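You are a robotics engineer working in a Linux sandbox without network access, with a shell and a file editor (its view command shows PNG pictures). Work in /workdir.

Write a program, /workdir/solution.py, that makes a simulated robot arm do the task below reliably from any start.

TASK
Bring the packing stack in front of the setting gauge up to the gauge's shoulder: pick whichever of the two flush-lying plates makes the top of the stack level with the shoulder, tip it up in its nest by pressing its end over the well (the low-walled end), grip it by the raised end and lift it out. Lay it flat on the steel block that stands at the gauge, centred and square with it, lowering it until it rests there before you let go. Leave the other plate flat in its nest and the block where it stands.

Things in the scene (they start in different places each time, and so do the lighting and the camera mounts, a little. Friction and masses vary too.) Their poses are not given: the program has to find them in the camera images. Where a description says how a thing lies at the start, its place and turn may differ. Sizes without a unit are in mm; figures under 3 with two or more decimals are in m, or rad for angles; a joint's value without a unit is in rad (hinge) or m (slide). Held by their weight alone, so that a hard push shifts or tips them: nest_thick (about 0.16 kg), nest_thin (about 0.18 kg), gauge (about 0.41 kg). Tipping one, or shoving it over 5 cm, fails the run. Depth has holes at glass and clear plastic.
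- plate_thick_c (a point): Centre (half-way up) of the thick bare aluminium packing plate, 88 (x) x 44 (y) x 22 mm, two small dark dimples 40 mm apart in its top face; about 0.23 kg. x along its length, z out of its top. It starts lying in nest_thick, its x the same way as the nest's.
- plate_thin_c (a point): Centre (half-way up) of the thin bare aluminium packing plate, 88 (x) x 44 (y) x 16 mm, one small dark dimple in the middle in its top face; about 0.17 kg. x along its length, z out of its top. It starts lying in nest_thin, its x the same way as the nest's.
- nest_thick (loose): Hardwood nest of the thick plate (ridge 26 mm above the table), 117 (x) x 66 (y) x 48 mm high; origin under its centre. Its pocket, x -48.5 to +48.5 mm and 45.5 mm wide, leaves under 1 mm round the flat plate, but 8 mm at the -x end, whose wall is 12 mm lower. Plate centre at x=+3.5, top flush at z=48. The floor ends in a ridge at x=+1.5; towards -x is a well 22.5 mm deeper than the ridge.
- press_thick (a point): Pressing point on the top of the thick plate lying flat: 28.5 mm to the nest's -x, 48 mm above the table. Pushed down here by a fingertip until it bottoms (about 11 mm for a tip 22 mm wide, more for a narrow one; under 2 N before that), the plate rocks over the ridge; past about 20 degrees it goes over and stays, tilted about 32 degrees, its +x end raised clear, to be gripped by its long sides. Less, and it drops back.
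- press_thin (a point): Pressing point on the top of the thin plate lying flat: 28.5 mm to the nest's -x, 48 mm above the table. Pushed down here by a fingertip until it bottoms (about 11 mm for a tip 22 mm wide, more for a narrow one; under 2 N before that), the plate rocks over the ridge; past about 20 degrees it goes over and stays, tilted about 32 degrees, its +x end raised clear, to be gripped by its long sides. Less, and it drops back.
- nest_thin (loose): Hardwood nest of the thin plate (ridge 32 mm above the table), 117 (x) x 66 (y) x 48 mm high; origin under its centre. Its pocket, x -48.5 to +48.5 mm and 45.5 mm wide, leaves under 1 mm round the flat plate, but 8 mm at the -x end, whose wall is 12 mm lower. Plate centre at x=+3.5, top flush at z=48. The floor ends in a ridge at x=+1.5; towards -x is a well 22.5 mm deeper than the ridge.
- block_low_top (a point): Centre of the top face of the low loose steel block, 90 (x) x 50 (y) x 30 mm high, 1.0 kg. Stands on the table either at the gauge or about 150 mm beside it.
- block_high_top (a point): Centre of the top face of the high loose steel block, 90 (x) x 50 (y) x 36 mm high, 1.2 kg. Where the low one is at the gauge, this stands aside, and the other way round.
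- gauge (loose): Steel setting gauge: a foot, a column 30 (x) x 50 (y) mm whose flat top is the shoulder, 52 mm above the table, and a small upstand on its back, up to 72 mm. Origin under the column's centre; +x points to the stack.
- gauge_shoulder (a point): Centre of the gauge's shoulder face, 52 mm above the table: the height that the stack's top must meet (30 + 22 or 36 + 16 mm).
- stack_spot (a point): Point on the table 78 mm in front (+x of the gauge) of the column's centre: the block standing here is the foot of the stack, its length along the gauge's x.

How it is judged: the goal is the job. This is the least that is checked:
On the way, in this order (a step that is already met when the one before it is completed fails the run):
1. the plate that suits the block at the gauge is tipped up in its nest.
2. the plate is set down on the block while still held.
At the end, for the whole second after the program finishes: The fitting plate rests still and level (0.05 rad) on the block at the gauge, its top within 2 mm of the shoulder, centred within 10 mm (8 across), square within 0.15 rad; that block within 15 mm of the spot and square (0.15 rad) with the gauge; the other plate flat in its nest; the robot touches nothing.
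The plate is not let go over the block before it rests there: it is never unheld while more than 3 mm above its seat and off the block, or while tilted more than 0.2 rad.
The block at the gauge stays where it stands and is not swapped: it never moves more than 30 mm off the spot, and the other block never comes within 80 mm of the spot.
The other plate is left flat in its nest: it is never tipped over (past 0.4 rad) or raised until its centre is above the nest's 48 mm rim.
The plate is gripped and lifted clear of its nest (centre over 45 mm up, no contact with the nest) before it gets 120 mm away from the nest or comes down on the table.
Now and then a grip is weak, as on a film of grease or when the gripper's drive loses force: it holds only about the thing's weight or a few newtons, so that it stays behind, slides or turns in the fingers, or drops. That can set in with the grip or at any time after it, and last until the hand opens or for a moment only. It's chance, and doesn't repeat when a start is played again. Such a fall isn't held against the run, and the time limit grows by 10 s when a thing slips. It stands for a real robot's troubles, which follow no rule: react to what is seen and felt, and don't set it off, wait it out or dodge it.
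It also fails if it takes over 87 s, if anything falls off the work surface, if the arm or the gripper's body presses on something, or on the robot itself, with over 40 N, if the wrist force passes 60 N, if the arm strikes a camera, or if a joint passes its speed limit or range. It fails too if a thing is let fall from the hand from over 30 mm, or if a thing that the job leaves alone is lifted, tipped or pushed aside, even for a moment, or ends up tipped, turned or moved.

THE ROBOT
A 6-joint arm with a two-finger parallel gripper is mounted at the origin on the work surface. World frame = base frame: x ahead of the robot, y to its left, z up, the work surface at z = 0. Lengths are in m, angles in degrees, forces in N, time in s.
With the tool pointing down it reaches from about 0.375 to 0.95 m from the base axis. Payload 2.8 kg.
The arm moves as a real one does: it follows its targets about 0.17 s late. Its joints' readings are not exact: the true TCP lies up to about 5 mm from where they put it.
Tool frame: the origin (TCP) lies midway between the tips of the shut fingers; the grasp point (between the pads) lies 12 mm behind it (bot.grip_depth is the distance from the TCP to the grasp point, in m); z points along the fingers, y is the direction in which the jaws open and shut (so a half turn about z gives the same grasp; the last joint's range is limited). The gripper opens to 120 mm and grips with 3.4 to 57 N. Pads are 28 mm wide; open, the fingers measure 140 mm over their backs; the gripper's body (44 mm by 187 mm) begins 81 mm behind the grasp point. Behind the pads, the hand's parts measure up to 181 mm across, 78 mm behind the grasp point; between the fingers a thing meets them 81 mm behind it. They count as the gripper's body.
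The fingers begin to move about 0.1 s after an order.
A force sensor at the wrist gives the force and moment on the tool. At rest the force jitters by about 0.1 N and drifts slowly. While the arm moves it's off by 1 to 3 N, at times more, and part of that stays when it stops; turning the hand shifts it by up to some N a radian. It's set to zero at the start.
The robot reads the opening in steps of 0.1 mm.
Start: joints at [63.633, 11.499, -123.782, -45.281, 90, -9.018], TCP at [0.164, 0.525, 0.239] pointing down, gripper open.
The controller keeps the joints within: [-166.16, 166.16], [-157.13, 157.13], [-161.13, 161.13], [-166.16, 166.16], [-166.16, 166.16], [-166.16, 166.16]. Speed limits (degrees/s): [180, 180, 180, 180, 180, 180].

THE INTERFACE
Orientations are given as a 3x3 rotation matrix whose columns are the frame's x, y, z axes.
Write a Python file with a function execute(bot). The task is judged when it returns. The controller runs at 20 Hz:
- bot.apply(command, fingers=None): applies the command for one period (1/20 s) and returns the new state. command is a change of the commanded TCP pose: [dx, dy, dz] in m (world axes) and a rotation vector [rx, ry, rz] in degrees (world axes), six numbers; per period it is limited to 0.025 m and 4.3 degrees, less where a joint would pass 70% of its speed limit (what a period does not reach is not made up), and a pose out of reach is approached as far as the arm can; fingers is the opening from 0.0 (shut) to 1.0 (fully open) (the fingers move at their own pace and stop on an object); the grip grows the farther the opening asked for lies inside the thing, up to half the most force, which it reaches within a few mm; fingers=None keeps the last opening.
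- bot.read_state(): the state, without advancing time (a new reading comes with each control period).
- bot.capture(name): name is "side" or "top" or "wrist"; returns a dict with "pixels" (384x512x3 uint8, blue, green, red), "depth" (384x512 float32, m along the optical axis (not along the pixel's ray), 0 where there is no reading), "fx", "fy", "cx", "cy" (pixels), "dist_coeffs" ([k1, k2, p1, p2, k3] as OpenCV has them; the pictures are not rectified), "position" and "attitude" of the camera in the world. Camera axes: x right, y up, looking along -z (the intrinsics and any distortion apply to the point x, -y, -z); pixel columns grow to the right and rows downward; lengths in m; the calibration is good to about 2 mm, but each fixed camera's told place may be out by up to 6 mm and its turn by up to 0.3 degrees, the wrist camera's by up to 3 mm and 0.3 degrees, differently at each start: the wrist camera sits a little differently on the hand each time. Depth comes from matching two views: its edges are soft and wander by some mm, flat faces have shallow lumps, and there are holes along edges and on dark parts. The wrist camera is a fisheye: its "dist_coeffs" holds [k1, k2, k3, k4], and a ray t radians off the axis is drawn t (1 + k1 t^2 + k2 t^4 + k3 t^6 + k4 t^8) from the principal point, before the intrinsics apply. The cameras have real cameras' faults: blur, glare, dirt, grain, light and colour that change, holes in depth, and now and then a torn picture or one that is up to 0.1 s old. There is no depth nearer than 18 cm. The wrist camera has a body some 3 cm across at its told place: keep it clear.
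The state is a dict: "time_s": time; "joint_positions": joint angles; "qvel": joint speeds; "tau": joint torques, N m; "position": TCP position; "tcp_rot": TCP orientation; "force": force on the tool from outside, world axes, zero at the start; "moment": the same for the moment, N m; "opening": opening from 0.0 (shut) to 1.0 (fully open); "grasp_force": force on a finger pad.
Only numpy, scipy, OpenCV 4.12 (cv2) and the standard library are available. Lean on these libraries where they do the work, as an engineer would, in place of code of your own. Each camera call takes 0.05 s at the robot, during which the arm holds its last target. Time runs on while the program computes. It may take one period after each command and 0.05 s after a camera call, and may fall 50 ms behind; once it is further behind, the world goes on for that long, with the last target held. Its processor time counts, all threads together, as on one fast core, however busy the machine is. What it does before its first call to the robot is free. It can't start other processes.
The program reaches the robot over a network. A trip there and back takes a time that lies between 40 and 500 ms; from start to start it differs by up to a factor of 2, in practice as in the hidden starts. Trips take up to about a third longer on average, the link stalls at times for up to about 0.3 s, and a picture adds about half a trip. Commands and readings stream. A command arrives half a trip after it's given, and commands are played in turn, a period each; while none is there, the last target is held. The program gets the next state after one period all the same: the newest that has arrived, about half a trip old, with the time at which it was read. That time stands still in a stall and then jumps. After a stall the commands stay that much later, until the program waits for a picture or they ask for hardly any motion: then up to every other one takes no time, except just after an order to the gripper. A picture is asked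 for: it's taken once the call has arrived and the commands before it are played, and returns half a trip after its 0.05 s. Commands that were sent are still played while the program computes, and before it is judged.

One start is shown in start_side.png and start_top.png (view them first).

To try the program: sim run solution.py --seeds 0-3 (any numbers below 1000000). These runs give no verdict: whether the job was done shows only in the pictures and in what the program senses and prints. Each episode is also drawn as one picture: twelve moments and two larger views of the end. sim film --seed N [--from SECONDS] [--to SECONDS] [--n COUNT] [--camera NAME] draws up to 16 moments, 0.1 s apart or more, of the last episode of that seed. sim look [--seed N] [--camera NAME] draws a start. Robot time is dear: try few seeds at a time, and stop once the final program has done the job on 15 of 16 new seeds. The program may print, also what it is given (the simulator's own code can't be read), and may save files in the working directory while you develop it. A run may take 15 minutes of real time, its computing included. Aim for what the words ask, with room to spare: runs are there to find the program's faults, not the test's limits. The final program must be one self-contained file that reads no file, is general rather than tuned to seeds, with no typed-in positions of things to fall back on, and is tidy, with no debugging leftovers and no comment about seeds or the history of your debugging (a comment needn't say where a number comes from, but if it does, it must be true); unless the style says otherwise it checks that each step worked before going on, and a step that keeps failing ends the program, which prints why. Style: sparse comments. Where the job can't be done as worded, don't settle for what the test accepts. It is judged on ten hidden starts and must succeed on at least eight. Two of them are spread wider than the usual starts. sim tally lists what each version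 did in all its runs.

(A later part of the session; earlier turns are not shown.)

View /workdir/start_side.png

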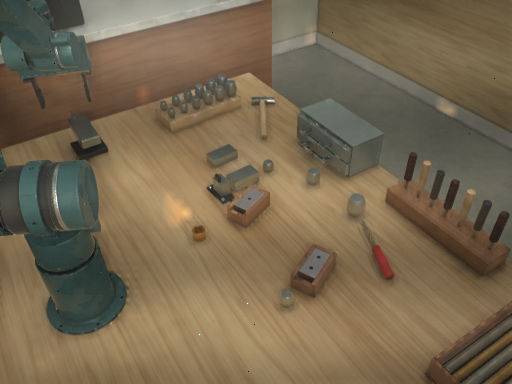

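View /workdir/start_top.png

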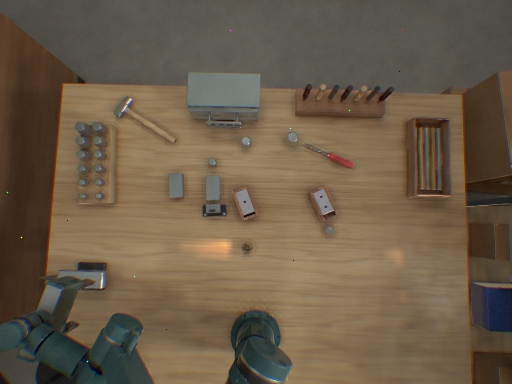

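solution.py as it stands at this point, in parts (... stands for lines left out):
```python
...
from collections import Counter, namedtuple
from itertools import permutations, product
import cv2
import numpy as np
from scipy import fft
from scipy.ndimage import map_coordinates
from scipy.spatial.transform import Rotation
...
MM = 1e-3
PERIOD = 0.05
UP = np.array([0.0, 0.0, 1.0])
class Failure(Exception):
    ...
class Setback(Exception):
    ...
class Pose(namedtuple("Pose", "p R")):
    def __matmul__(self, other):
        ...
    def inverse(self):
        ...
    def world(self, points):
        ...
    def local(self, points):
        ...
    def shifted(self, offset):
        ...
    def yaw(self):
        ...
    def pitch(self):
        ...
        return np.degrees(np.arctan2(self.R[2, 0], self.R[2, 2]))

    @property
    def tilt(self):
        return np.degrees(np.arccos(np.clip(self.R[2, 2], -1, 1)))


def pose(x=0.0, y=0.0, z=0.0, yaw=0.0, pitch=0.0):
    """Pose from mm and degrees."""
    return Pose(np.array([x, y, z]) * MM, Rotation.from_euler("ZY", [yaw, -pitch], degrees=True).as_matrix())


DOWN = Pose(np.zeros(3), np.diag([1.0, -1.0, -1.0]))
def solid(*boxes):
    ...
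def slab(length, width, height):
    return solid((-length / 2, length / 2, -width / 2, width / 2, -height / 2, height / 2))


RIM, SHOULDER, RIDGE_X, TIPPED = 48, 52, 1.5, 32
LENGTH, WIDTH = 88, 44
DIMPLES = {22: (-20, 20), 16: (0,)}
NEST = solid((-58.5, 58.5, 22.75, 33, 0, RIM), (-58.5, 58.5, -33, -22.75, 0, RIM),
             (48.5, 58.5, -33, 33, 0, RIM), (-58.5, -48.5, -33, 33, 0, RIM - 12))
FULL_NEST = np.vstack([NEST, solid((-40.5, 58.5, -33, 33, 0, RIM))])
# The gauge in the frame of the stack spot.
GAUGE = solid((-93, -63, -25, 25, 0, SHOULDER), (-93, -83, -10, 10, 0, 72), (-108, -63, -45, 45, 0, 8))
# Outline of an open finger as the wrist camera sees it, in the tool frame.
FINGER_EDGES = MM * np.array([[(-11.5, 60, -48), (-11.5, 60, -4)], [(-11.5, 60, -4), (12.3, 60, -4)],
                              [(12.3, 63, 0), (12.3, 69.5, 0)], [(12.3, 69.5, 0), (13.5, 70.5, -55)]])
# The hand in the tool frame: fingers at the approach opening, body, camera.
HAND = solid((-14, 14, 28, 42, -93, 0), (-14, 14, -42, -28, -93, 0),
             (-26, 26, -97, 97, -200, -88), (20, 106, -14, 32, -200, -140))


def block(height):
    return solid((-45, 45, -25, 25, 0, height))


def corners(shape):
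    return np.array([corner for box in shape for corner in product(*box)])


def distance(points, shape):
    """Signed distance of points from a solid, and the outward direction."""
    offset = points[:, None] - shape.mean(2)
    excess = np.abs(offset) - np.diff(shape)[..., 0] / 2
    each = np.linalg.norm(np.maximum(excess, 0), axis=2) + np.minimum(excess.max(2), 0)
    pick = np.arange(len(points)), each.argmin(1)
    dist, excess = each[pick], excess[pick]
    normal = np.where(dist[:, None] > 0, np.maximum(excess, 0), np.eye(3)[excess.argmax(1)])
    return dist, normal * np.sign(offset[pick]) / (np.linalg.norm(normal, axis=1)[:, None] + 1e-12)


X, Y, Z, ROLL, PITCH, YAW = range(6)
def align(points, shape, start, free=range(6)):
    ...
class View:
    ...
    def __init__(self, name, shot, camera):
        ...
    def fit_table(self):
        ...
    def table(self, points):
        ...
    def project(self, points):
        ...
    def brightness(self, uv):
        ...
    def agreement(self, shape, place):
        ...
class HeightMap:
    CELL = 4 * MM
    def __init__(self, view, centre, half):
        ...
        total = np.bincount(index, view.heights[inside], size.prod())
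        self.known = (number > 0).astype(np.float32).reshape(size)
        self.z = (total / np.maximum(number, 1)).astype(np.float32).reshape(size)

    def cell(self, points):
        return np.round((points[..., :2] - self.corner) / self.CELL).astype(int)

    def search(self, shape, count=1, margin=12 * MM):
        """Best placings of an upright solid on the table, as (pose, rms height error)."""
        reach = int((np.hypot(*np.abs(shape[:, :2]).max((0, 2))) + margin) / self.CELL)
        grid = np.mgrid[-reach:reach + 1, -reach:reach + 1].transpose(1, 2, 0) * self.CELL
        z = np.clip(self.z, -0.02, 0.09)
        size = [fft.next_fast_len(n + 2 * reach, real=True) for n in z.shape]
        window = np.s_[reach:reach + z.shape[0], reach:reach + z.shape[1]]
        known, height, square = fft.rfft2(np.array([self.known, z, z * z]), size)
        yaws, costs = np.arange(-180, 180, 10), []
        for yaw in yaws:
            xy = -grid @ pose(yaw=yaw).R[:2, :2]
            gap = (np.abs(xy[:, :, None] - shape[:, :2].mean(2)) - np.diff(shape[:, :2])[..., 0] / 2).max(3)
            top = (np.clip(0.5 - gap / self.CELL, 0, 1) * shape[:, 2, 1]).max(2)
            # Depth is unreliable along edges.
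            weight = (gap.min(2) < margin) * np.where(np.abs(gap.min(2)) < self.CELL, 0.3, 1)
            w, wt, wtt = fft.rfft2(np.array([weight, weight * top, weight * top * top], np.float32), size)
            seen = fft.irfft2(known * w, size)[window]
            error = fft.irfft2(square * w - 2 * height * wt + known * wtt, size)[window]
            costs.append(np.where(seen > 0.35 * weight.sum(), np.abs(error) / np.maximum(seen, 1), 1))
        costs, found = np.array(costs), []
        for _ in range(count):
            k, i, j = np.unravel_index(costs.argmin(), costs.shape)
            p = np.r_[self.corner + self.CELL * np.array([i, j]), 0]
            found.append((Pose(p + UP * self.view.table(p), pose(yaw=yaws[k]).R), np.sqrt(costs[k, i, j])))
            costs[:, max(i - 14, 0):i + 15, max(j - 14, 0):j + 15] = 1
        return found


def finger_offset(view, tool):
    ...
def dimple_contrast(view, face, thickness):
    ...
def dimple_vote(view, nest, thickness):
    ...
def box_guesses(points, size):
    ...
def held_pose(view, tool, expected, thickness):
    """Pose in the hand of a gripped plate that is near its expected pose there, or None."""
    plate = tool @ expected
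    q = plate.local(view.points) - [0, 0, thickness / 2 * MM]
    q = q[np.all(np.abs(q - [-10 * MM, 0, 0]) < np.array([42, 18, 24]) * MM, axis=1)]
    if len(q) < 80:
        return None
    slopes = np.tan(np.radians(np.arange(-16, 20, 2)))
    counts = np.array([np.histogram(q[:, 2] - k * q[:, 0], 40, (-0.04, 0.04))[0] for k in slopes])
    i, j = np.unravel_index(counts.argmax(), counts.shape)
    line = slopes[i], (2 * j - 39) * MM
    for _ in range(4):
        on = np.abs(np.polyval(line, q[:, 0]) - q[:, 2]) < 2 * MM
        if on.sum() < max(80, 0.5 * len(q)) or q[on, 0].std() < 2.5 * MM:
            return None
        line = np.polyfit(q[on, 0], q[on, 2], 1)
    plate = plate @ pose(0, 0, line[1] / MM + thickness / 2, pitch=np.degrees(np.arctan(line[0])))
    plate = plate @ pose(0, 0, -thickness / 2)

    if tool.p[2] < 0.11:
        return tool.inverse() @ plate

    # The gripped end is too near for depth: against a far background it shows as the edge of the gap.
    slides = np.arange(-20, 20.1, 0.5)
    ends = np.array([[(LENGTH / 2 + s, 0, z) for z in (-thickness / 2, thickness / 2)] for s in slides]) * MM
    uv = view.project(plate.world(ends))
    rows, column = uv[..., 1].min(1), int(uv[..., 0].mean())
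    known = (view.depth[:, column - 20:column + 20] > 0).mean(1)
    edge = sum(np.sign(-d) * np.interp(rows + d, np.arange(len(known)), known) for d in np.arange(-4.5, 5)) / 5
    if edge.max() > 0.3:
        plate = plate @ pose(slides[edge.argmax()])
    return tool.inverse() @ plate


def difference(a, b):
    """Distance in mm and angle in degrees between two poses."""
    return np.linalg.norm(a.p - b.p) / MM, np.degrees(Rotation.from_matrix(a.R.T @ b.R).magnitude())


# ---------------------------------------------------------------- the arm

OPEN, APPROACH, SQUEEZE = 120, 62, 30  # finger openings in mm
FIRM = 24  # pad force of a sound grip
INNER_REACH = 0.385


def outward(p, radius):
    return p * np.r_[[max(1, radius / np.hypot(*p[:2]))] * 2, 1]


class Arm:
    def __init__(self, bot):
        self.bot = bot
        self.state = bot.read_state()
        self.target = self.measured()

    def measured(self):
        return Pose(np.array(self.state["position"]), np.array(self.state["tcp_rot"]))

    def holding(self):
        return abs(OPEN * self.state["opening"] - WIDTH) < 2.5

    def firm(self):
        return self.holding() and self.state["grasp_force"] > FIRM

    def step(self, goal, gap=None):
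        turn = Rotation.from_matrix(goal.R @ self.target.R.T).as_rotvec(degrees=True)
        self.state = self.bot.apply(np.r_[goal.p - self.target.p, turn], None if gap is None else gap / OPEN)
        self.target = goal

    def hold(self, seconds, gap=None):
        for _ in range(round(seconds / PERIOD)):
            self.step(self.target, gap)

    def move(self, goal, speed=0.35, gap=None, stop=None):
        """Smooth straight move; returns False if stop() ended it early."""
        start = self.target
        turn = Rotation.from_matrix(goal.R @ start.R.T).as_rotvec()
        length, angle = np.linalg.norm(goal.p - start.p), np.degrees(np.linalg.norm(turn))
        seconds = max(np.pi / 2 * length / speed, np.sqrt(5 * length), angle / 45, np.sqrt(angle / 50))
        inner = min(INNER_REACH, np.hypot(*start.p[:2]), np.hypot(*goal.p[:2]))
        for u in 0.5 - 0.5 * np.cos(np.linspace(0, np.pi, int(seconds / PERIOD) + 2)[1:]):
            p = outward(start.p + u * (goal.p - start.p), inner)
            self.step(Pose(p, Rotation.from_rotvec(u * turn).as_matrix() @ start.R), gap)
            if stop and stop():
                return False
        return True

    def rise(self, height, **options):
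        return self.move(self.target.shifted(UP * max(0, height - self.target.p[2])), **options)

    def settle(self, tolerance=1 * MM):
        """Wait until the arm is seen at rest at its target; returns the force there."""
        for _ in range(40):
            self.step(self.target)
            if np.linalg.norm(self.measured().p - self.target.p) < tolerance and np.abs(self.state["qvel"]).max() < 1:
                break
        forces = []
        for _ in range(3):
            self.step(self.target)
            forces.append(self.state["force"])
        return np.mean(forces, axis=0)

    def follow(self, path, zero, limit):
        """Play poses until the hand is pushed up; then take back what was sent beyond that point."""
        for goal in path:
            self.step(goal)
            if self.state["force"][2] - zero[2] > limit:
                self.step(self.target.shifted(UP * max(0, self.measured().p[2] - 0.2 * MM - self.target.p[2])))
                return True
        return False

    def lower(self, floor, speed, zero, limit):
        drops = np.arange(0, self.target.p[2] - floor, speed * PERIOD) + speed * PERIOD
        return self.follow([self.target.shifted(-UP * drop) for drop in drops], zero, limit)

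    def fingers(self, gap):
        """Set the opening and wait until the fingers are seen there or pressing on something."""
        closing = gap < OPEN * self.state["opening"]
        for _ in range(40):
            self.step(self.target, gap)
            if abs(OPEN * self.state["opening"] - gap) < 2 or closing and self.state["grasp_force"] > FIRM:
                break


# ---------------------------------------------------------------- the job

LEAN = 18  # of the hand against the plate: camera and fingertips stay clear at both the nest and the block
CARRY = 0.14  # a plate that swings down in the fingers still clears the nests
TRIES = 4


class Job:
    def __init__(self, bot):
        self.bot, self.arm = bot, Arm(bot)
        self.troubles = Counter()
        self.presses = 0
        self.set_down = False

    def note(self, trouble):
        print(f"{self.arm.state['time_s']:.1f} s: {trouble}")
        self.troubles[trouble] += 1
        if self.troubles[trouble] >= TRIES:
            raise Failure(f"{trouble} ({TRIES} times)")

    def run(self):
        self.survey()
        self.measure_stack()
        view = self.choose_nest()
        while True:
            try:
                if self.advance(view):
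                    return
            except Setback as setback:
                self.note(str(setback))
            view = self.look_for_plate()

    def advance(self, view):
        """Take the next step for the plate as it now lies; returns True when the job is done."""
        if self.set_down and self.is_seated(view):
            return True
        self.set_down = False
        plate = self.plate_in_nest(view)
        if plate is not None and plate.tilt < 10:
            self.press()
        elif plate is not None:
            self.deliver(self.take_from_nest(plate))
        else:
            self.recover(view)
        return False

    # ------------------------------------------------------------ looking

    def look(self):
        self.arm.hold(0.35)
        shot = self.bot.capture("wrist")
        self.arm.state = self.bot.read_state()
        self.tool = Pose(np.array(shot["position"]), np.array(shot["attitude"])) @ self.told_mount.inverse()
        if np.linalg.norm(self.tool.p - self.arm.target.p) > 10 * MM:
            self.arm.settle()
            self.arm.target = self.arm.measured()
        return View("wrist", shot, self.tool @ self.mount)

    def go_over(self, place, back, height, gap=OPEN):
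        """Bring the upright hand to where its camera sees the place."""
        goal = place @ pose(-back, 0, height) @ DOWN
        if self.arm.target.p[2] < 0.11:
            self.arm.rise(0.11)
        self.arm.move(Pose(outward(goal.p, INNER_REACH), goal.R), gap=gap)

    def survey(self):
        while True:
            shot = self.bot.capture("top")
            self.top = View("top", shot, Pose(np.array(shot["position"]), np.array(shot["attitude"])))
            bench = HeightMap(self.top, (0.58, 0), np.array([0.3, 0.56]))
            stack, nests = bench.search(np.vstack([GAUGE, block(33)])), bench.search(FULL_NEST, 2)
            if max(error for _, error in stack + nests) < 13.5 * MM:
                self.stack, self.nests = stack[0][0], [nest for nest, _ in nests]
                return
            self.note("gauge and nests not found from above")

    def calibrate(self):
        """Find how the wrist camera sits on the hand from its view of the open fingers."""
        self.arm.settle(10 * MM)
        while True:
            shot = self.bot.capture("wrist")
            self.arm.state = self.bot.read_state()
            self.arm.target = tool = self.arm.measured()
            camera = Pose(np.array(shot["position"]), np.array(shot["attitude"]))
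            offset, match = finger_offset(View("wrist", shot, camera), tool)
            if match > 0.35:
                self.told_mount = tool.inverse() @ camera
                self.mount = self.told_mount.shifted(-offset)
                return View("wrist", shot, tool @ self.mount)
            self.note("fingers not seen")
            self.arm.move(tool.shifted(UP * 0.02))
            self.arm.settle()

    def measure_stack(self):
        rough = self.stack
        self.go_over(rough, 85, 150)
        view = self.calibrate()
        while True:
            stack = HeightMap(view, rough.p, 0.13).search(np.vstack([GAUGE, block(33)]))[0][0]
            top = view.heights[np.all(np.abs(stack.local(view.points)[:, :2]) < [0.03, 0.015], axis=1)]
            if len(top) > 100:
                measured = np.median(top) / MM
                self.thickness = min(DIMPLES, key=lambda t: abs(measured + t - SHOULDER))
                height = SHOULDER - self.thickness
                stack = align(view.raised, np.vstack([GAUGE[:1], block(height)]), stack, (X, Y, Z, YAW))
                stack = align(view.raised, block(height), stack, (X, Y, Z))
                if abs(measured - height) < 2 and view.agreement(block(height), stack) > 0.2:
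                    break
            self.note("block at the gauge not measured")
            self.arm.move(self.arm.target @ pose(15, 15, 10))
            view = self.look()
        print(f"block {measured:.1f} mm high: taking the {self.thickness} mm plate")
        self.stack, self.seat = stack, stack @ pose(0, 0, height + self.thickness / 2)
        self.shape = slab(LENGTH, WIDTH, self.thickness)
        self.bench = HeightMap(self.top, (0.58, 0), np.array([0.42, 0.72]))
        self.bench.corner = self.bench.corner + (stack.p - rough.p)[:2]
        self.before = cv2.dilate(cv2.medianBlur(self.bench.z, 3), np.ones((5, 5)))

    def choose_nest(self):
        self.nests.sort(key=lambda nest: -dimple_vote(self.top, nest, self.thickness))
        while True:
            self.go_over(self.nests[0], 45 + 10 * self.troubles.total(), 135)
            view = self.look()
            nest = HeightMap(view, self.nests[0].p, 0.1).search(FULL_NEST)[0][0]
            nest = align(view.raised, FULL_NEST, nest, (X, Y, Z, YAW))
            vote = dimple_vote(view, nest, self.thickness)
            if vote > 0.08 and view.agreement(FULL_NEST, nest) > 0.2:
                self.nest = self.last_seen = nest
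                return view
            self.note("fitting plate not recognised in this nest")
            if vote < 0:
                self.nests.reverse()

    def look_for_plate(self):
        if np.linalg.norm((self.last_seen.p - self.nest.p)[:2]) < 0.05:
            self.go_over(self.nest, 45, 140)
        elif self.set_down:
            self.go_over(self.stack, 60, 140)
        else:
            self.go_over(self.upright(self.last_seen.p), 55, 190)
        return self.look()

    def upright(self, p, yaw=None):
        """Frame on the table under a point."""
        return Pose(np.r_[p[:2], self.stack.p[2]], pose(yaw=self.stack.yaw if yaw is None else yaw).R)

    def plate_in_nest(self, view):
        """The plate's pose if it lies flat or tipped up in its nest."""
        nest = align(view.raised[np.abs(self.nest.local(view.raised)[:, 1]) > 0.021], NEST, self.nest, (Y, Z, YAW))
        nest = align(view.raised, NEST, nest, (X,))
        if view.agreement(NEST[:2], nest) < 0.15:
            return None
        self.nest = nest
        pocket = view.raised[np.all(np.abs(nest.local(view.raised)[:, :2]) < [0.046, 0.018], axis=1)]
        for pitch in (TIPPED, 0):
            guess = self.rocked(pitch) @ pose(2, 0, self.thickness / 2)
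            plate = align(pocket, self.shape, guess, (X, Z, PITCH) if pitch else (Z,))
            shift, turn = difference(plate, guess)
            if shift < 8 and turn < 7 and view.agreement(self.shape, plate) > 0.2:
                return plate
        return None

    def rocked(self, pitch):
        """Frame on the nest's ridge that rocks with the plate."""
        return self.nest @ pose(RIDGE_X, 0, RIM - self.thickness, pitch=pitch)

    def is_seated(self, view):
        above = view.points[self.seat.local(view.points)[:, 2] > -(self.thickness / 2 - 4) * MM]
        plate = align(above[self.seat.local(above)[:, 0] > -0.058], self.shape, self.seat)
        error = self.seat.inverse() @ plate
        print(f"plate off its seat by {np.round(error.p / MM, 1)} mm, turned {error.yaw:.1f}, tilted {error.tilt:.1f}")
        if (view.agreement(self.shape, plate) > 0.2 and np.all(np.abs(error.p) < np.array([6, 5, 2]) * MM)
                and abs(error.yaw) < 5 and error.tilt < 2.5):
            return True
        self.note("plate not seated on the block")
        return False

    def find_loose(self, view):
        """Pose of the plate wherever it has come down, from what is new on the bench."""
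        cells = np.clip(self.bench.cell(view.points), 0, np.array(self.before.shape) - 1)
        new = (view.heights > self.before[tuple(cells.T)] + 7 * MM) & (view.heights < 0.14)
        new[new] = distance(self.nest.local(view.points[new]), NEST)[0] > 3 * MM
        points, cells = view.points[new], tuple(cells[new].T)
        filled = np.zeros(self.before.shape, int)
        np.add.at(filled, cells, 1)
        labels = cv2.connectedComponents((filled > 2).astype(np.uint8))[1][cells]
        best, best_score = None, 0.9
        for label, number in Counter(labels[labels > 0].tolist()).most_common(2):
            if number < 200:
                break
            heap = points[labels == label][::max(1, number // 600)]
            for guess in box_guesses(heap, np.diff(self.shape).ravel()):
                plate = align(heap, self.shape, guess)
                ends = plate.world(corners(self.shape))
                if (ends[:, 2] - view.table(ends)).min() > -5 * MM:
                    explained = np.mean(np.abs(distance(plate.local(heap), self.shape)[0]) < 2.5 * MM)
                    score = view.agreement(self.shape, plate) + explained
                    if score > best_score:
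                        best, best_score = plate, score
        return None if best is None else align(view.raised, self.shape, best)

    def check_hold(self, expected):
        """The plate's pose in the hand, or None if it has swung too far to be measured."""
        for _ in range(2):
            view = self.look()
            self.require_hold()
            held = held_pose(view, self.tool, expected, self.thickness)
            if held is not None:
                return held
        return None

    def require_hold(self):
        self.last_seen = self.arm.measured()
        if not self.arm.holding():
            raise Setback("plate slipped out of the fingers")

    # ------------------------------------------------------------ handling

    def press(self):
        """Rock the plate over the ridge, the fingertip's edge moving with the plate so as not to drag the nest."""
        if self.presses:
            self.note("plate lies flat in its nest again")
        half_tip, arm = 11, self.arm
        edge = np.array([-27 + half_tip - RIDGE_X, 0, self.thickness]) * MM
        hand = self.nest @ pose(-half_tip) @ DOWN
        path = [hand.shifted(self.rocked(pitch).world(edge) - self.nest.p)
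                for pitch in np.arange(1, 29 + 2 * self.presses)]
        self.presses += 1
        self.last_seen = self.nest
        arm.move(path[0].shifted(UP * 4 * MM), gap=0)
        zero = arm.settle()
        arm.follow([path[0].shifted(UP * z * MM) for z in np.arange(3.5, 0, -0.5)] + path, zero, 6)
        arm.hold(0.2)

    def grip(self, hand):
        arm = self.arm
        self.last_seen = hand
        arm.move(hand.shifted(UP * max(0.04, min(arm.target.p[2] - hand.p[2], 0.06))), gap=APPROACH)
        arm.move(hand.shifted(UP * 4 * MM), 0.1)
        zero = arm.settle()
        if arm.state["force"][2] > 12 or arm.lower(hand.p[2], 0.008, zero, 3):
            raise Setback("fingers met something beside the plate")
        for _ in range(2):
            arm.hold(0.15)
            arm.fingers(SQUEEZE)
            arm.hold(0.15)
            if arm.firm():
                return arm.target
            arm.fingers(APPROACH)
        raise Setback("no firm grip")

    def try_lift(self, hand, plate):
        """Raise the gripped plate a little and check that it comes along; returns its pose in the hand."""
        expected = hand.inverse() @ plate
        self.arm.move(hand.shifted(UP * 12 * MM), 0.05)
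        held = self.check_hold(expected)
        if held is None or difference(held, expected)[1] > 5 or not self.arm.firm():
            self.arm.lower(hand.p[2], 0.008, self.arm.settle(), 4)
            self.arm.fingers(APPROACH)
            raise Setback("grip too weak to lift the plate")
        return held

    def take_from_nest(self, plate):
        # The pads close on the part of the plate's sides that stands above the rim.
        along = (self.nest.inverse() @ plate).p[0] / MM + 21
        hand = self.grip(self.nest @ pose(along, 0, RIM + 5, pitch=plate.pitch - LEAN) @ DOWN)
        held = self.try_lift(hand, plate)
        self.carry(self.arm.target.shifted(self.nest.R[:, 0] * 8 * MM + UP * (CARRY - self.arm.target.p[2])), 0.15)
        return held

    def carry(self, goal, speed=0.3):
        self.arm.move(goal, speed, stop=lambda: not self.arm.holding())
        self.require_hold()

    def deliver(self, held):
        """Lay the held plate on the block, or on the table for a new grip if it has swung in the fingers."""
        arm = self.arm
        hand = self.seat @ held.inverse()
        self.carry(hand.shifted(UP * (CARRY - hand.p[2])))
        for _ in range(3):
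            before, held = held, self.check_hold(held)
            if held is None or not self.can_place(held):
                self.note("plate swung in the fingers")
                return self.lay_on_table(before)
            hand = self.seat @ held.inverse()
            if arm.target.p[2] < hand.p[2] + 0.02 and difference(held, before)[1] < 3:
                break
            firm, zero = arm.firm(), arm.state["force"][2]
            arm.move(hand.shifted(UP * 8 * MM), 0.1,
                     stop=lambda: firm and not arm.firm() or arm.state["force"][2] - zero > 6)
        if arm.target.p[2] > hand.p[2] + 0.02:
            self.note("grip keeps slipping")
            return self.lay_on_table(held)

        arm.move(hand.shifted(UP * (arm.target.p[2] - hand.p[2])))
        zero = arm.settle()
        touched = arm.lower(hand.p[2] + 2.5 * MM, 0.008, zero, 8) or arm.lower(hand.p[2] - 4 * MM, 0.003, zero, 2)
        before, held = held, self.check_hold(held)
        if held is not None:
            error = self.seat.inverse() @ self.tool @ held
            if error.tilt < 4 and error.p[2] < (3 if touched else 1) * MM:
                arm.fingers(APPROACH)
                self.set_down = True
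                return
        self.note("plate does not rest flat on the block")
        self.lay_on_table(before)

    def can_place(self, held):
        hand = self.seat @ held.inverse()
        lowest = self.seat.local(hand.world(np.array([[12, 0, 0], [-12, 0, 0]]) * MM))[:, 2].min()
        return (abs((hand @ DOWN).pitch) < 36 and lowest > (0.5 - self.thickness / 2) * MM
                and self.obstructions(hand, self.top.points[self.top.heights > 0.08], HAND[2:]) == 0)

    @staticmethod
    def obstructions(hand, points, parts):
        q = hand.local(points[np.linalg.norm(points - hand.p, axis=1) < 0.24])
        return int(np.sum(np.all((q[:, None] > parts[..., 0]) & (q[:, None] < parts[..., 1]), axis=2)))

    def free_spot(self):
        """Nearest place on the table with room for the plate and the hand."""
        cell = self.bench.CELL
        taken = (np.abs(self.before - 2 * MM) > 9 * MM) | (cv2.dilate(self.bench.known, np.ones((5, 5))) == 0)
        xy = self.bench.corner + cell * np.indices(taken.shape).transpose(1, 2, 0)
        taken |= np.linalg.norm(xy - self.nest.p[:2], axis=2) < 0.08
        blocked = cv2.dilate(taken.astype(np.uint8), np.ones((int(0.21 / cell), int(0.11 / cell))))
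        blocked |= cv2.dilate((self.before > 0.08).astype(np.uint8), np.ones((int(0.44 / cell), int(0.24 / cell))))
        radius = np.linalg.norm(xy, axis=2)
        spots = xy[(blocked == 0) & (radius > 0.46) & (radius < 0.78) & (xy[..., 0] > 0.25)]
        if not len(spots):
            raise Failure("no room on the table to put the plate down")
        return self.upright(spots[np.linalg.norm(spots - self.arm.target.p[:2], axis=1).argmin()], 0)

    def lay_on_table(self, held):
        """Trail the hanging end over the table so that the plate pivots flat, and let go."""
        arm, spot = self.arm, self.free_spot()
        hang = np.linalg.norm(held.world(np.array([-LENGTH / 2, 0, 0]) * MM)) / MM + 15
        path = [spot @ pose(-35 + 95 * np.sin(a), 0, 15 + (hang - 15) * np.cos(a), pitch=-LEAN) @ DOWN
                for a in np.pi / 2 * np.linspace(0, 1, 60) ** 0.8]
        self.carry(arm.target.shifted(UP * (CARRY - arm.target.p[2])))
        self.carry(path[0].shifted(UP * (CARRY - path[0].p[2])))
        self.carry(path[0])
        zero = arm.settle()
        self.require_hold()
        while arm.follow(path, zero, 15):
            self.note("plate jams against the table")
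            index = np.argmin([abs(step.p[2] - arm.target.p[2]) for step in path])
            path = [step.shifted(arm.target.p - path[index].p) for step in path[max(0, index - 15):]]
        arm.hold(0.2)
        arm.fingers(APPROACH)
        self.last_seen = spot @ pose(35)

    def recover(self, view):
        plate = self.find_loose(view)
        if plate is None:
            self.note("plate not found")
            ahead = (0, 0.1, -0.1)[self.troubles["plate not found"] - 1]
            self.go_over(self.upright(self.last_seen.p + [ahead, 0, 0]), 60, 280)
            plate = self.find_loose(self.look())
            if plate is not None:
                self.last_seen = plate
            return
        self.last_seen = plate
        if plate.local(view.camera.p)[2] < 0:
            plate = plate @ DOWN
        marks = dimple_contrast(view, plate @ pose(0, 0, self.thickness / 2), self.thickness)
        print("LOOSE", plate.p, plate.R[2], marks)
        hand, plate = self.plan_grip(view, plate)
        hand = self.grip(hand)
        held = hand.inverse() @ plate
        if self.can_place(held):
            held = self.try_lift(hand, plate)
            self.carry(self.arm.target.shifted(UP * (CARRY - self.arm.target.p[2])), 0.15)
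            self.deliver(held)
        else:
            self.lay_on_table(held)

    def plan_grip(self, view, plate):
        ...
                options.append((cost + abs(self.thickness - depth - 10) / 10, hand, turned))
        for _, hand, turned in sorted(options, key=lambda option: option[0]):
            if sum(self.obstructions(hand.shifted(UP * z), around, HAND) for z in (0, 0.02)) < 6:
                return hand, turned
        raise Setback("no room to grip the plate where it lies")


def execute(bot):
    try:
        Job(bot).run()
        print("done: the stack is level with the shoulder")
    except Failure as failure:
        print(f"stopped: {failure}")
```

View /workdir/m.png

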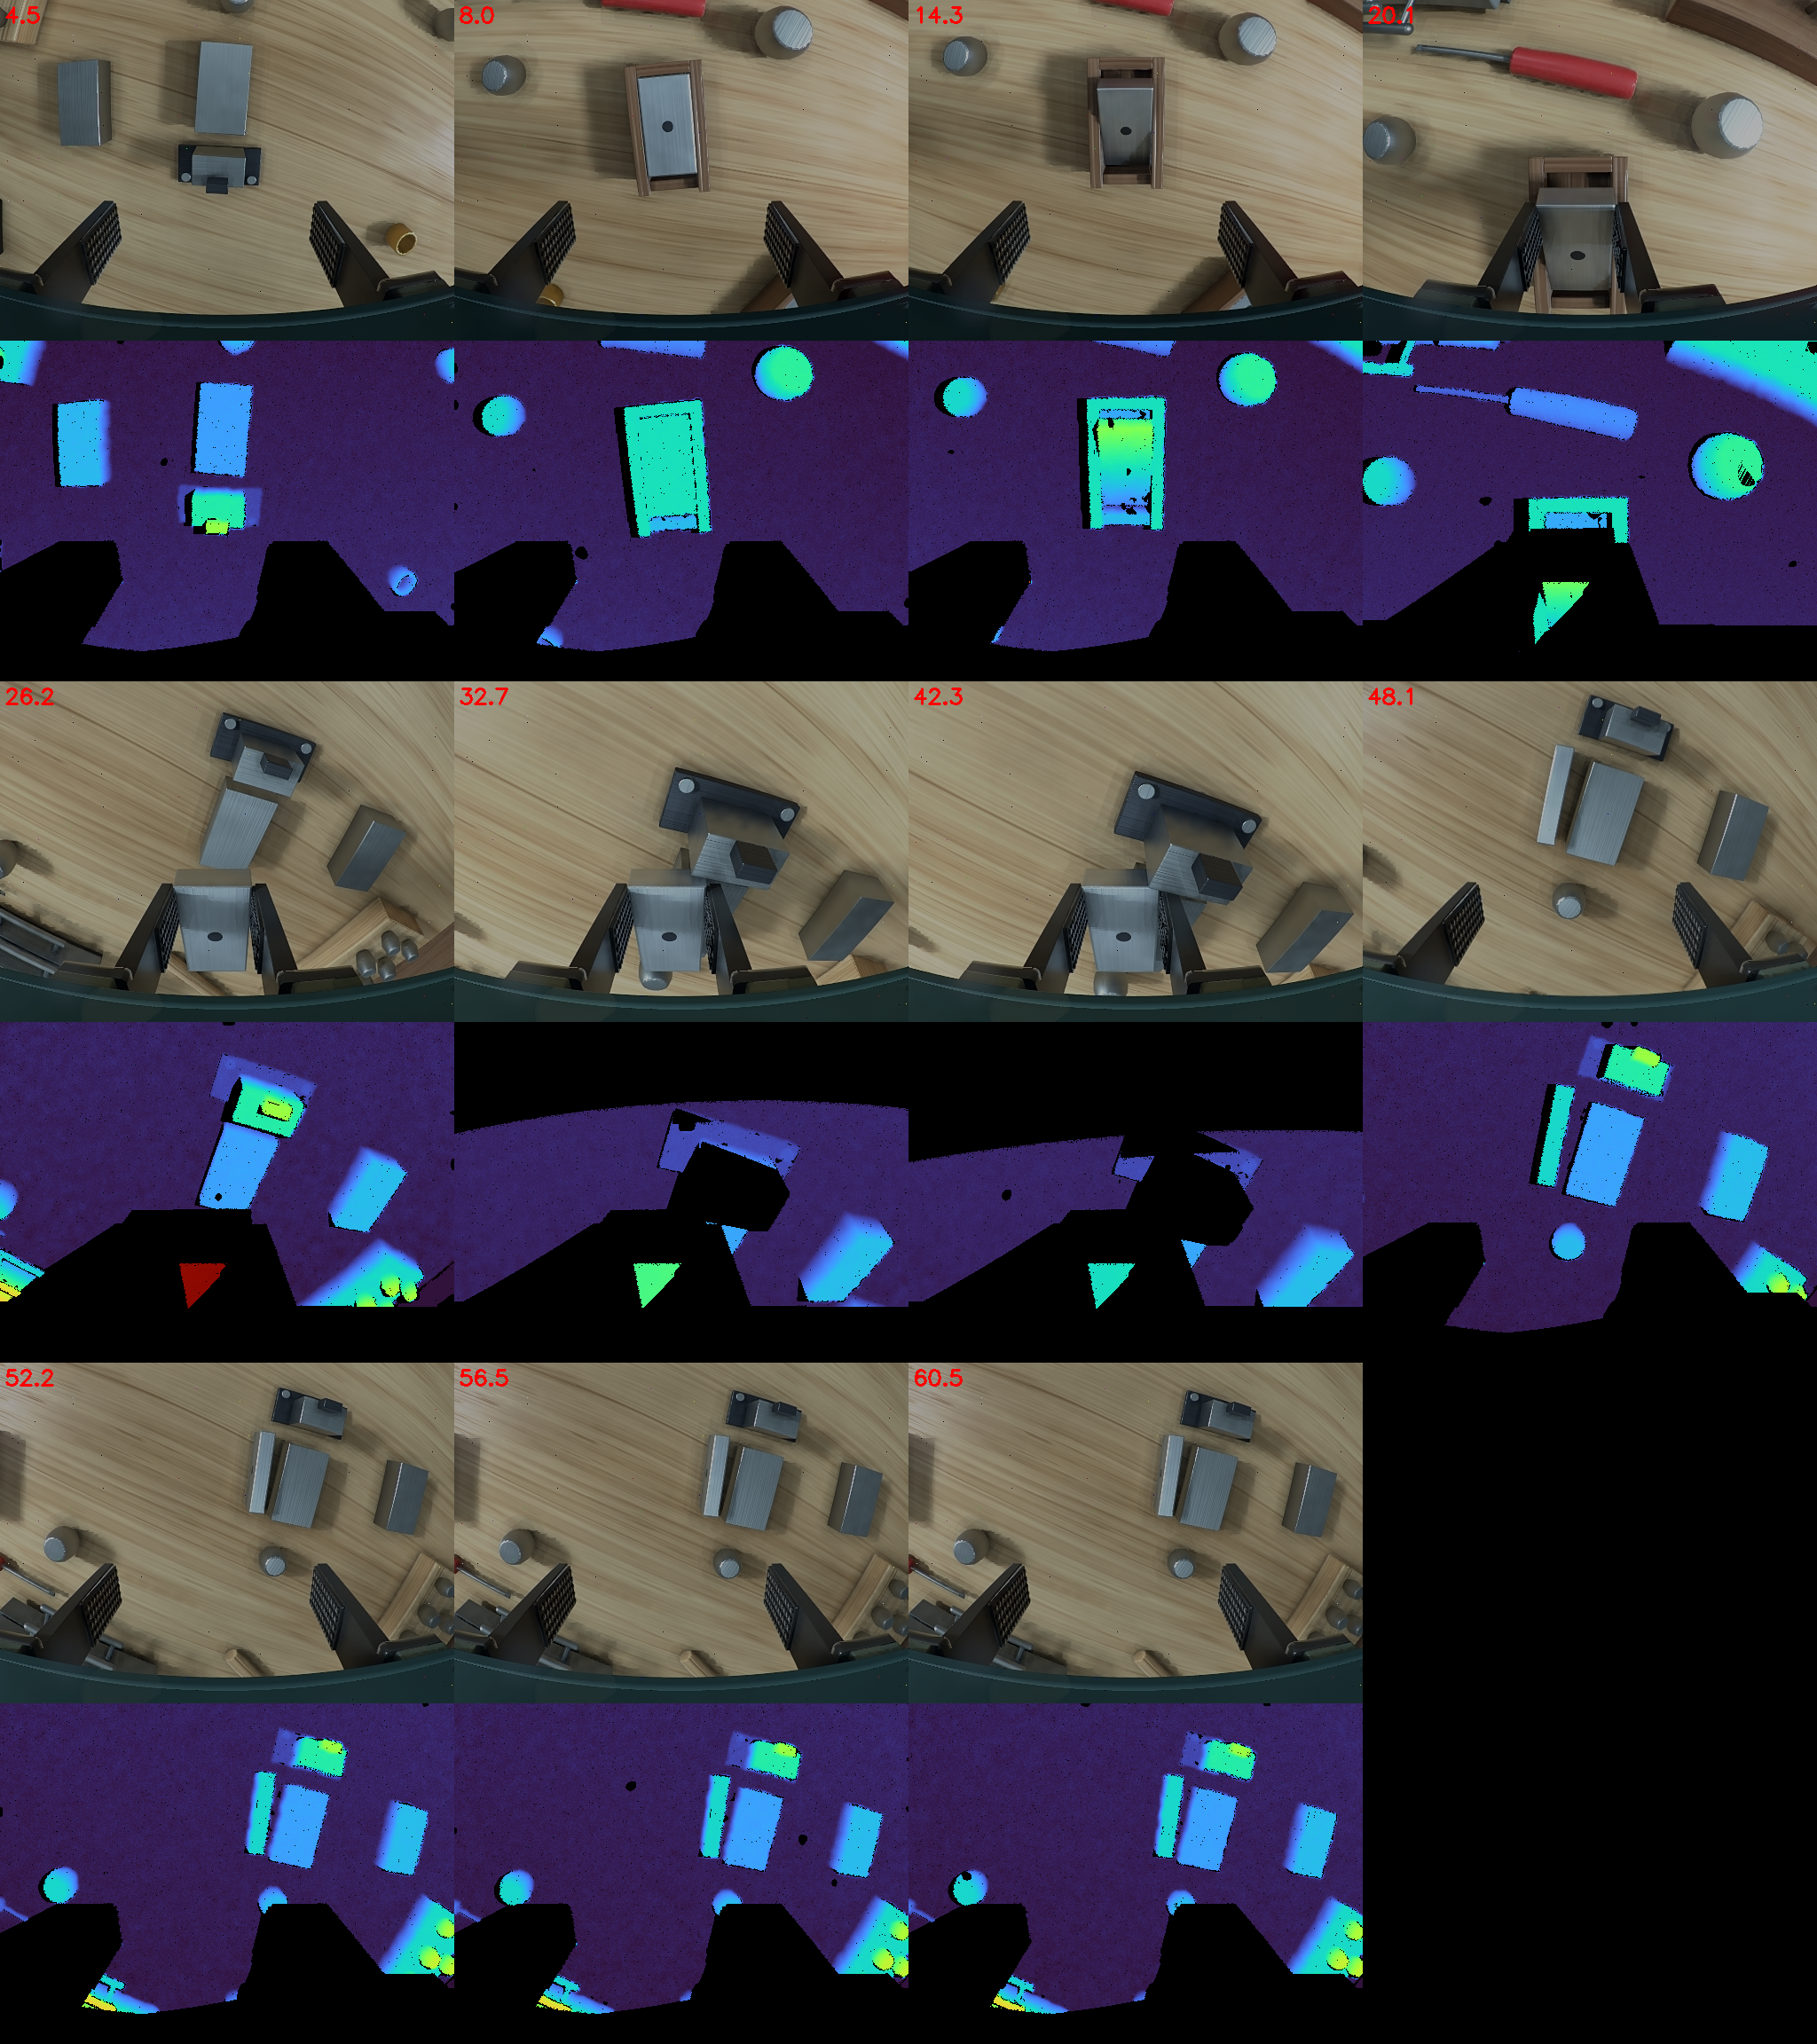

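```bash
cd /workdir; python3 - <<'E'
s=open('solution.py').read()
def rep(a,b,n=1):
    global s
    assert s.count(a)==n,(a,s.count(a)); s=s.replace(a,b)
def between(a,b,new):
    global s
    i=s.index(a);j=s.index(b,i);s=s[:i]+new+s[j:]
rep('''def pose(x=0.0, y=0.0, z=0.0, yaw=0.0, pitch=0.0):''','''def pose(x=0.0, y=0.0, z=0.0, yaw=0.0, pitch=0.0, roll=0.0):''')
rep('''Rotation.from_euler("ZY", [yaw, -pitch], degrees=True).as_matrix())''','''Rotation.from_euler("ZYX", [yaw, -pitch, roll], degrees=True).as_matrix())''')
between("# The hand in the tool frame","def block(",'''# The gripper's body and the camera, in the tool frame.
BODY = solid((-26, 26, -97, 97, -200, -88), (20, 106, -14, 32, -200, -140))


def finger_pair(gap):
    return solid((-14, 14, gap / 2 - 3, gap / 2 + 11, -93, 0), (-14, 14, -gap / 2 - 11, 3 - gap / 2, -93, 0))


''')
rep('''def distance(points, shape):''','''def count_inside(points, shape, place):
    q = place.local(points[np.linalg.norm(points - place.p, axis=1) < 0.24])[:, None]
    return int(np.sum(np.all((q > shape[..., 0]) & (q < shape[..., 1]), axis=2)))


def distance(points, shape):''')
between("    @staticmethod\n    def obstructions","    def free_spot","")
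rep("self.obstructions(hand, self.top.points[self.top.heights > 0.08], HAND[2:]) == 0","count_inside(self.tall, BODY, hand) < 3")
rep('''    def search(self, shape, count=1, margin=12 * MM):
        """Best placings of an upright solid on the table, as (pose, rms height error)."""
''','''    def search(self, shape, count=1, within=np.inf):
        """Best placings of an upright solid within a distance of the map's centre, as (pose, rms height error)."""
        margin = 12 * MM
''')
rep('''        costs, found = np.array(costs), []
''','''        off_centre = np.hypot(*np.meshgrid(*[np.arange(n) - n // 2 for n in z.shape], indexing="ij")) * self.CELL
        costs, found = np.where(off_centre < within, costs, 1), []
''')
rep("HeightMap(view, rough.p, 0.13).search(np.vstack([GAUGE, block(33)]))[0][0]","HeightMap(view, rough.p, 0.15).search(STACK, within=0.03)[0][0]")
rep("bench.search(np.vstack([GAUGE, block(33)]))","bench.search(STACK)")
rep("0.1).search(FULL_NEST)[0][0]","0.1).search(FULL_NEST, within=0.03)[0][0]")
rep('''def block(height):
    return solid((-45, 45, -25, 25, 0, height))
''','''def block(height):
    return solid((-45, 45, -25, 25, 0, height))


STACK = np.vstack([GAUGE, block(33)])
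''')
rep('''                if abs(measured - height) < 2 and view.agreement(block(height), stack) > 0.2:
''','''                match = min(view.agreement(part, stack) for part in (block(height), GAUGE[:2]))
                if abs(measured - height) < 2 and match > 0.2:
''')
rep('''        self.before = cv2.dilate(''','''        self.tall = self.top.points[self.top.heights > 0.08] + (stack.p - rough.p) * [1, 1, 0]
        self.before = cv2.dilate(''')

# arm
rep("OPEN, APPROACH, SQUEEZE = 120, 62, 30  # finger openings in mm\n","OPEN = 120\nPLAY, SQUEEZE, LIGHT = 18, -14, -0.6  # finger openings in mm, beyond the width that is gripped\n")
rep('''        self.target = self.measured()

    def measured''','''        self.target = self.measured()
        self.width = WIDTH

    def measured''')
rep('''self.state["opening"] - WIDTH) < 2.5''','''self.state["opening"] - self.width) < 2.5''')
rep('''                break
        forces = []''','''                break
        else:
            self.target = self.measured()
        forces = []''')
rep('''        for goal in path:
            self.step(goal)
''','''        for goal in path:
            last = self.state["time_s"]
            self.step(goal)
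            for _ in range(10):  # do not run on blind while the link stalls
                if self.state["time_s"] == last:
                    self.step(goal)
''')
rep("self.measured().p[2] - 0.2 * MM - self.target.p[2]","self.measured().p[2] + 0.3 * MM - self.target.p[2]")
rep('''    def fingers(self, gap):
        """Set the opening and wait until the fingers are seen there or pressing on something."""
''','''    def touch_down(self, height):
        """Lower what is held, from a few mm above where it should come to rest, until it is felt to."""
        zero = self.settle()
        return self.lower(height + 2.5 * MM, 0.008, zero, 8) or self.lower(height - 4 * MM, 0.0018, zero, 1.5)

    def fingers(self, extra):
        """Set the opening and wait until the fingers are seen there or pressing on something."""
        gap = self.width + extra
''')
s=s.replace("fingers(APPROACH)","fingers(PLAY)")
rep('''        if self.arm.target.p[2] < 0.11:
            self.arm.rise(0.11)''','''        if self.arm.target.p[2] < 0.11:
            self.arm.rise(0.12)''')
between("    def grip(self, hand):","        for _ in range(2):\n            arm.hold(0.15)",'''    def grip(self, hand, width=WIDTH):
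        arm = self.arm
        arm.width, self.last_seen = width, hand
        arm.move(hand.shifted(UP * max(0.04, 0.1 - hand.p[2])), gap=width + PLAY)
        zero, hover = arm.state["force"], hand.shifted(UP * 4 * MM)
        arm.move(hover, 0.1, stop=lambda: arm.state["force"][2] - zero[2] > 10)
        zero = arm.settle()
        if max(difference(arm.measured(), hover)) > 3 or arm.lower(hand.p[2], 0.008, zero, 3):
            raise Setback("fingers did not get down beside the plate")
''')
rep("        for _ in range(3):\n            before, held","        for _ in range(4):\n            before, held")
between("        zero = arm.settle()\n        touched","        before, held = held, self.check_hold(held)\n        if held is not None","        touched = arm.touch_down(hand.p[2])\n")
rep("            if error.tilt < 4 and error.p[2] < (3 if touched else 1) * MM:","            if (error.tilt < 4 and abs(error.yaw) < 5 and np.hypot(*error.p[:2]) < 12 * MM\n                    and error.p[2] < (3 if touched else 1) * MM):")
rep('''    def free_spot(self):''','''    def free_spot(self, length=0.21, width=0.11):''')
rep("(int(0.21 / cell), int(0.11 / cell))","(int(length / cell), int(width / cell))")
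rep('''        self.carry(arm.target.shifted(UP * (CARRY - arm.target.p[2])))
        self.carry(path[0].shifted(UP * (CARRY - path[0].p[2])))
        self.carry(path[0])
''','''        self.bring(path[0])
''')
rep('''    def deliver(self, held):''','''    def bring(self, hand):
        """Carry up, across and down to a pose."""
        for goal in (self.arm.target, hand):
            self.carry(goal.shifted(UP * (CARRY - goal.p[2])))
        self.carry(hand, 0.1)

    def deliver(self, held):''')
between("    def recover(self, view):","def execute",'''    def put_on_table(self, hand):
        self.bring(hand.shifted(UP * 8 * MM))
        self.arm.touch_down(hand.p[2])
        self.require_hold()

    def topple(self, held):
        """Stand a plate held by its faces in a clear place and push it over, dimples up."""
        arm, spot = self.arm, self.free_spot(0.12, 0.17)
        side = np.sign(-held.R[1, 2])  # the dimples face the spot's y times this
        standing = spot @ pose(0, 25 * side, WIDTH / 2, roll=-90 * side)
        if held.R[0, 0] < 0:
            standing = standing @ pose(yaw=180)
        self.put_on_table(standing @ held.inverse())
        arm.fingers(80 - arm.width)
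        at_face = spot @ pose(0, side * (25 - 40 + self.thickness / 2), 34) @ DOWN
        arm.move(at_face, 0.06)
        arm.move(at_face.shifted(spot.R @ np.array([0, -26 * side, 8]) * MM), 0.04)
        arm.hold(0.2)
        self.last_seen = spot

    def turn_over(self, held):
        """Walk a face-down plate over its far end in a clear place, letting it pivot in a light grip."""
        arm, spot = self.arm, self.free_spot()
        self.put_on_table(spot @ pose(LENGTH / 2, 0, self.thickness / 2) @ held.inverse())
        arm.hold(0.4, WIDTH + LIGHT)
        start = (spot.inverse() @ arm.target).p / MM
        centre = -self.thickness / 2
        path = [spot @ pose(centre + (start[0] - centre) * np.cos(a), 0,
                            start[2] + (start[0] - 8 - start[2]) * np.sin(a), pitch=-LEAN * np.cos(a)) @ DOWN
                for a in np.radians(170 * (0.5 - 0.5 * np.cos(np.linspace(0, np.pi, 80))))]
        arm.follow(path, arm.state["force"], 25)
        arm.hold(0.2)
        arm.fingers(PLAY)
        self.last_seen = spot @ pose(-LENGTH / 2)

    def recover(self, view):
        """Pick up a plate that lies anywhere but in its nest, and deliver it or first put it flat, dimples up."""
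        plate = self.find_loose(view)
        if plate is None:
            self.note("plate not found")
            ahead = (0, 0.12, -0.12)[self.troubles["plate not found"] - 1]
            self.go_over(self.upright(self.last_seen.p + [ahead, 0, 0]), 60, 260)
            view = self.look()
            plate = self.find_loose(view)
            if plate is None:
                return
        self.last_seen = plate
        plate = self.dimples_up(view, plate)
        hand, gripped, width = self.plan_grip(view, plate)
        hand = self.grip(hand, width)
        held = hand.inverse() @ gripped
        face_down = gripped.R[:, 2] @ plate.R[:, 2] < 0
        if width != WIDTH:
            self.topple(hand.inverse() @ plate)
        elif not self.can_place(held):
            self.lay_on_table(held)
        elif face_down and self.time_to_turn_over():
            self.turn_over(held)
        else:
            held = self.try_lift(hand, gripped)
            self.carry(self.arm.target.shifted(UP * (CARRY - self.arm.target.p[2])), 0.15)
            self.deliver(held)

    def time_to_turn_over(self):
        return self.arm.state["time_s"] < 56

    def dimples_up(self, view, plate):
        """The plate's pose with z out of its dimpled face."""
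        if plate.local(view.camera.p)[2] < 0:
            plate = plate @ DOWN
        eye = plate.local(view.camera.p)
        if eye[2] < 0.4 * np.linalg.norm(eye):
            normal = plate.R[:, 2] * [1, 1, 0]
            across = (np.degrees(np.arctan2(normal[1], normal[0])) % 180) - 90
            self.go_over(self.upright(plate.p + 0.12 * normal, across), 50, 140)
            view = self.look()
        marks = dimple_contrast(view, plate @ pose(0, 0, self.thickness / 2), self.thickness)
        print(f"plate found at {np.round(plate.p / MM)} mm, tilted {plate.tilt:.0f}, dimple contrast {marks:.2f}")
        return plate if marks > 0.12 else plate @ DOWN

    def plan_grip(self, view, plate):
        """A hand pose that clears everything around, the plate's frame that faces the hand, and the width gripped."""
        near = view.raised[np.linalg.norm(view.raised - plate.p, axis=1) < 0.2][::3]
        around = np.vstack([near[distance(plate.local(near), self.shape)[0] > 5 * MM], self.tall])
        t, grips = self.thickness, []
        for roll, along, lean, depth in product((0, 180), (0, 12, -12, 24, -24, 32), (LEAN, 30, 55, 80), (7.5, 11)):
            ideal = 32 if lean > 30 or roll and self.time_to_turn_over() else 0
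            cost = abs(along - ideal) / 20 + (lean - LEAN) / 40 + abs(t - depth - 10) / 10 + roll / 90
            grips.append((cost, roll, WIDTH, pose(along, 0, depth - t / 2, pitch=-lean)))
        for roll, along, lean, height in product((90, -90), (0, 20, -20), (0, 20, -20), (4, 12)):
            grips.append((3 + (abs(along) + abs(lean) + height) / 20, roll, t, pose(along, 0, height, pitch=lean)))
        bearing, options = np.degrees(np.arctan2(plate.p[1], plate.p[0])), []
        for (cost, roll, width, offset), turn in product(grips, (0, 180)):
            gripped = plate @ pose(yaw=turn, roll=roll) if roll % 180 == 0 else plate @ pose(roll=roll) @ pose(yaw=turn)
            level = gripped @ offset
            swing = abs((level.yaw - bearing + 180) % 360 - 180)
            tips = (level @ DOWN).world(corners(finger_pair(width + PLAY)))
            if level.tilt < 45 and swing < 125 and (tips[:, 2] - view.table(tips)).min() > 1.5 * MM:
                options.append((cost + swing / 120 + level.tilt / 60, level @ DOWN, gripped, width))
        for _, hand, gripped, width in sorted(options, key=lambda option: option[0]):
            shape = np.vstack([finger_pair(width + PLAY), BODY])
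            if sum(count_inside(around, shape, hand.shifted(UP * z)) for z in (0, 0.02)) < 6:
                return hand, gripped, width
        raise Setback("no room to grip the plate where it lies")


''')
s=s.replace("plate @ pose(yaw=turn, roll=roll) if roll % 180 == 0 else plate @ pose(roll=roll) @ pose(yaw=turn)","plate @ pose(roll=roll) @ pose(yaw=turn)")
open('solution.py','w').write(s)
E
cat > fault.py <<'E'


# test harness: loosens the fingers mid-carry to exercise the recovery
MODE = '@MODE@'
_step = Arm.step
_F = dict(n=0, on=False, done=False)
def _faulty(self, goal, gap=None):
    y = goal.p[1]
    if not _F['done'] and self.holding() and self.state['grasp_force'] > 20 and goal.p[2] > .135 and y > 0.0:
        _F['done'] = _F['on'] = True; print('FAULT', MODE, self.state['time_s'])
    if _F['on']:
        _F['n'] += 1
        if gap is not None: _F['on'] = False
        elif MODE == 'drop': gap = 48 if _F['n'] < 6 else 30; _F['on'] = _F['n'] < 6
        elif MODE == 'weak': gap = 43.8
        elif MODE == 'blip': gap = 43.9 if _F['n'] < 10 else 30; _F['on'] = _F['n'] < 10
    _step(self, goal, gap)
Arm.step = _faulty
E
mk(){ (cat solution.py; sed "s/@MODE@/$1/" fault.py; cat rec.py) > dev_$1.py; }; mk weak; mk drop; sim run dev_weak.py --seeds 7; sim run dev_drop.py --seeds 8-9
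```

```text
seed 7: ran (59.44 s, 0.68 s of it while the program computed)
  peaks (forces smoothed over 0.04 s; joint_speed as a share of its limit): {'wrist_N': 13.58, 'joint_speed': 0.43}
  printed:
    block 30.0 mm high: taking the 22 mm plate
    FAULT weak 24.95
    29.1 s: plate swung in the fingers
    plate found at [576. 210.   9.] mm, tilted 1, dimple contrast 0.95
    plate off its seat by [-1.   0.5  0.2] mm, turned -1.1, tilted 0.5
    done: the stack is level with the shoulder
    REC /workdir/d/r_218836515.pk t=57.8
seed 7 drawn, picture: /workdir/pics/film_22_7.png
1 run
seed 8: ran (86.43 s, 0.81 s of it while the program computed)
  peaks (forces smoothed over 0.04 s; joint_speed as a share of its limit): {'wrist_N': 10.54, 'joint_speed': 0.69}
  printed:
    block 30.1 mm high: taking the 22 mm plate
    FAULT drop 19.4083
    20.0 s: plate slipped out of the fingers
    plate found at [486.  65.  10.] mm, tilted 0, dimple contrast -0.01
    plate found at [387.  96.  10.] mm, tilted 0, dimple contrast 0.01
    plate found at [328. 101.  11.] mm, tilted 0, dimple contrast -0.00
    plate off its seat by [-0.8 -0.1  0.1] mm, turned -0.5, tilted 0.5
    done: the stack is level with the shoulder
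    REC /workdir/d/r_218997920.pk t=84.8
seed 9: ran (76.41 s, 0.87 s of it while the program computed)
  peaks (forces smoothed over 0.04 s; joint_speed as a share of its limit): {'wrist_N': 15.38, 'joint_speed': 0.44}
  printed:
    block 35.8 mm high: taking the 16 mm plate
    FAULT drop 22.3917
    23.2 s: plate slipped out of the fingers
    plate found at [541.  54.  22.] mm, tilted 90, dimple contrast 0.56
    plate found at [ 430. -160.    8.] mm, tilted 0, dimple contrast 0.79
    plate off its seat by [-1.4  0.6  0. ] mm, turned -0.5, tilted 0.1
    done: the stack is level with the shoulder
    REC /workdir/d/r_219010308.pk t=74.8
seed 8 drawn, picture: /workdir/pics/film_24_8.png
seed 9 drawn, picture: /workdir/pics/film_24_9.png
2 run
```

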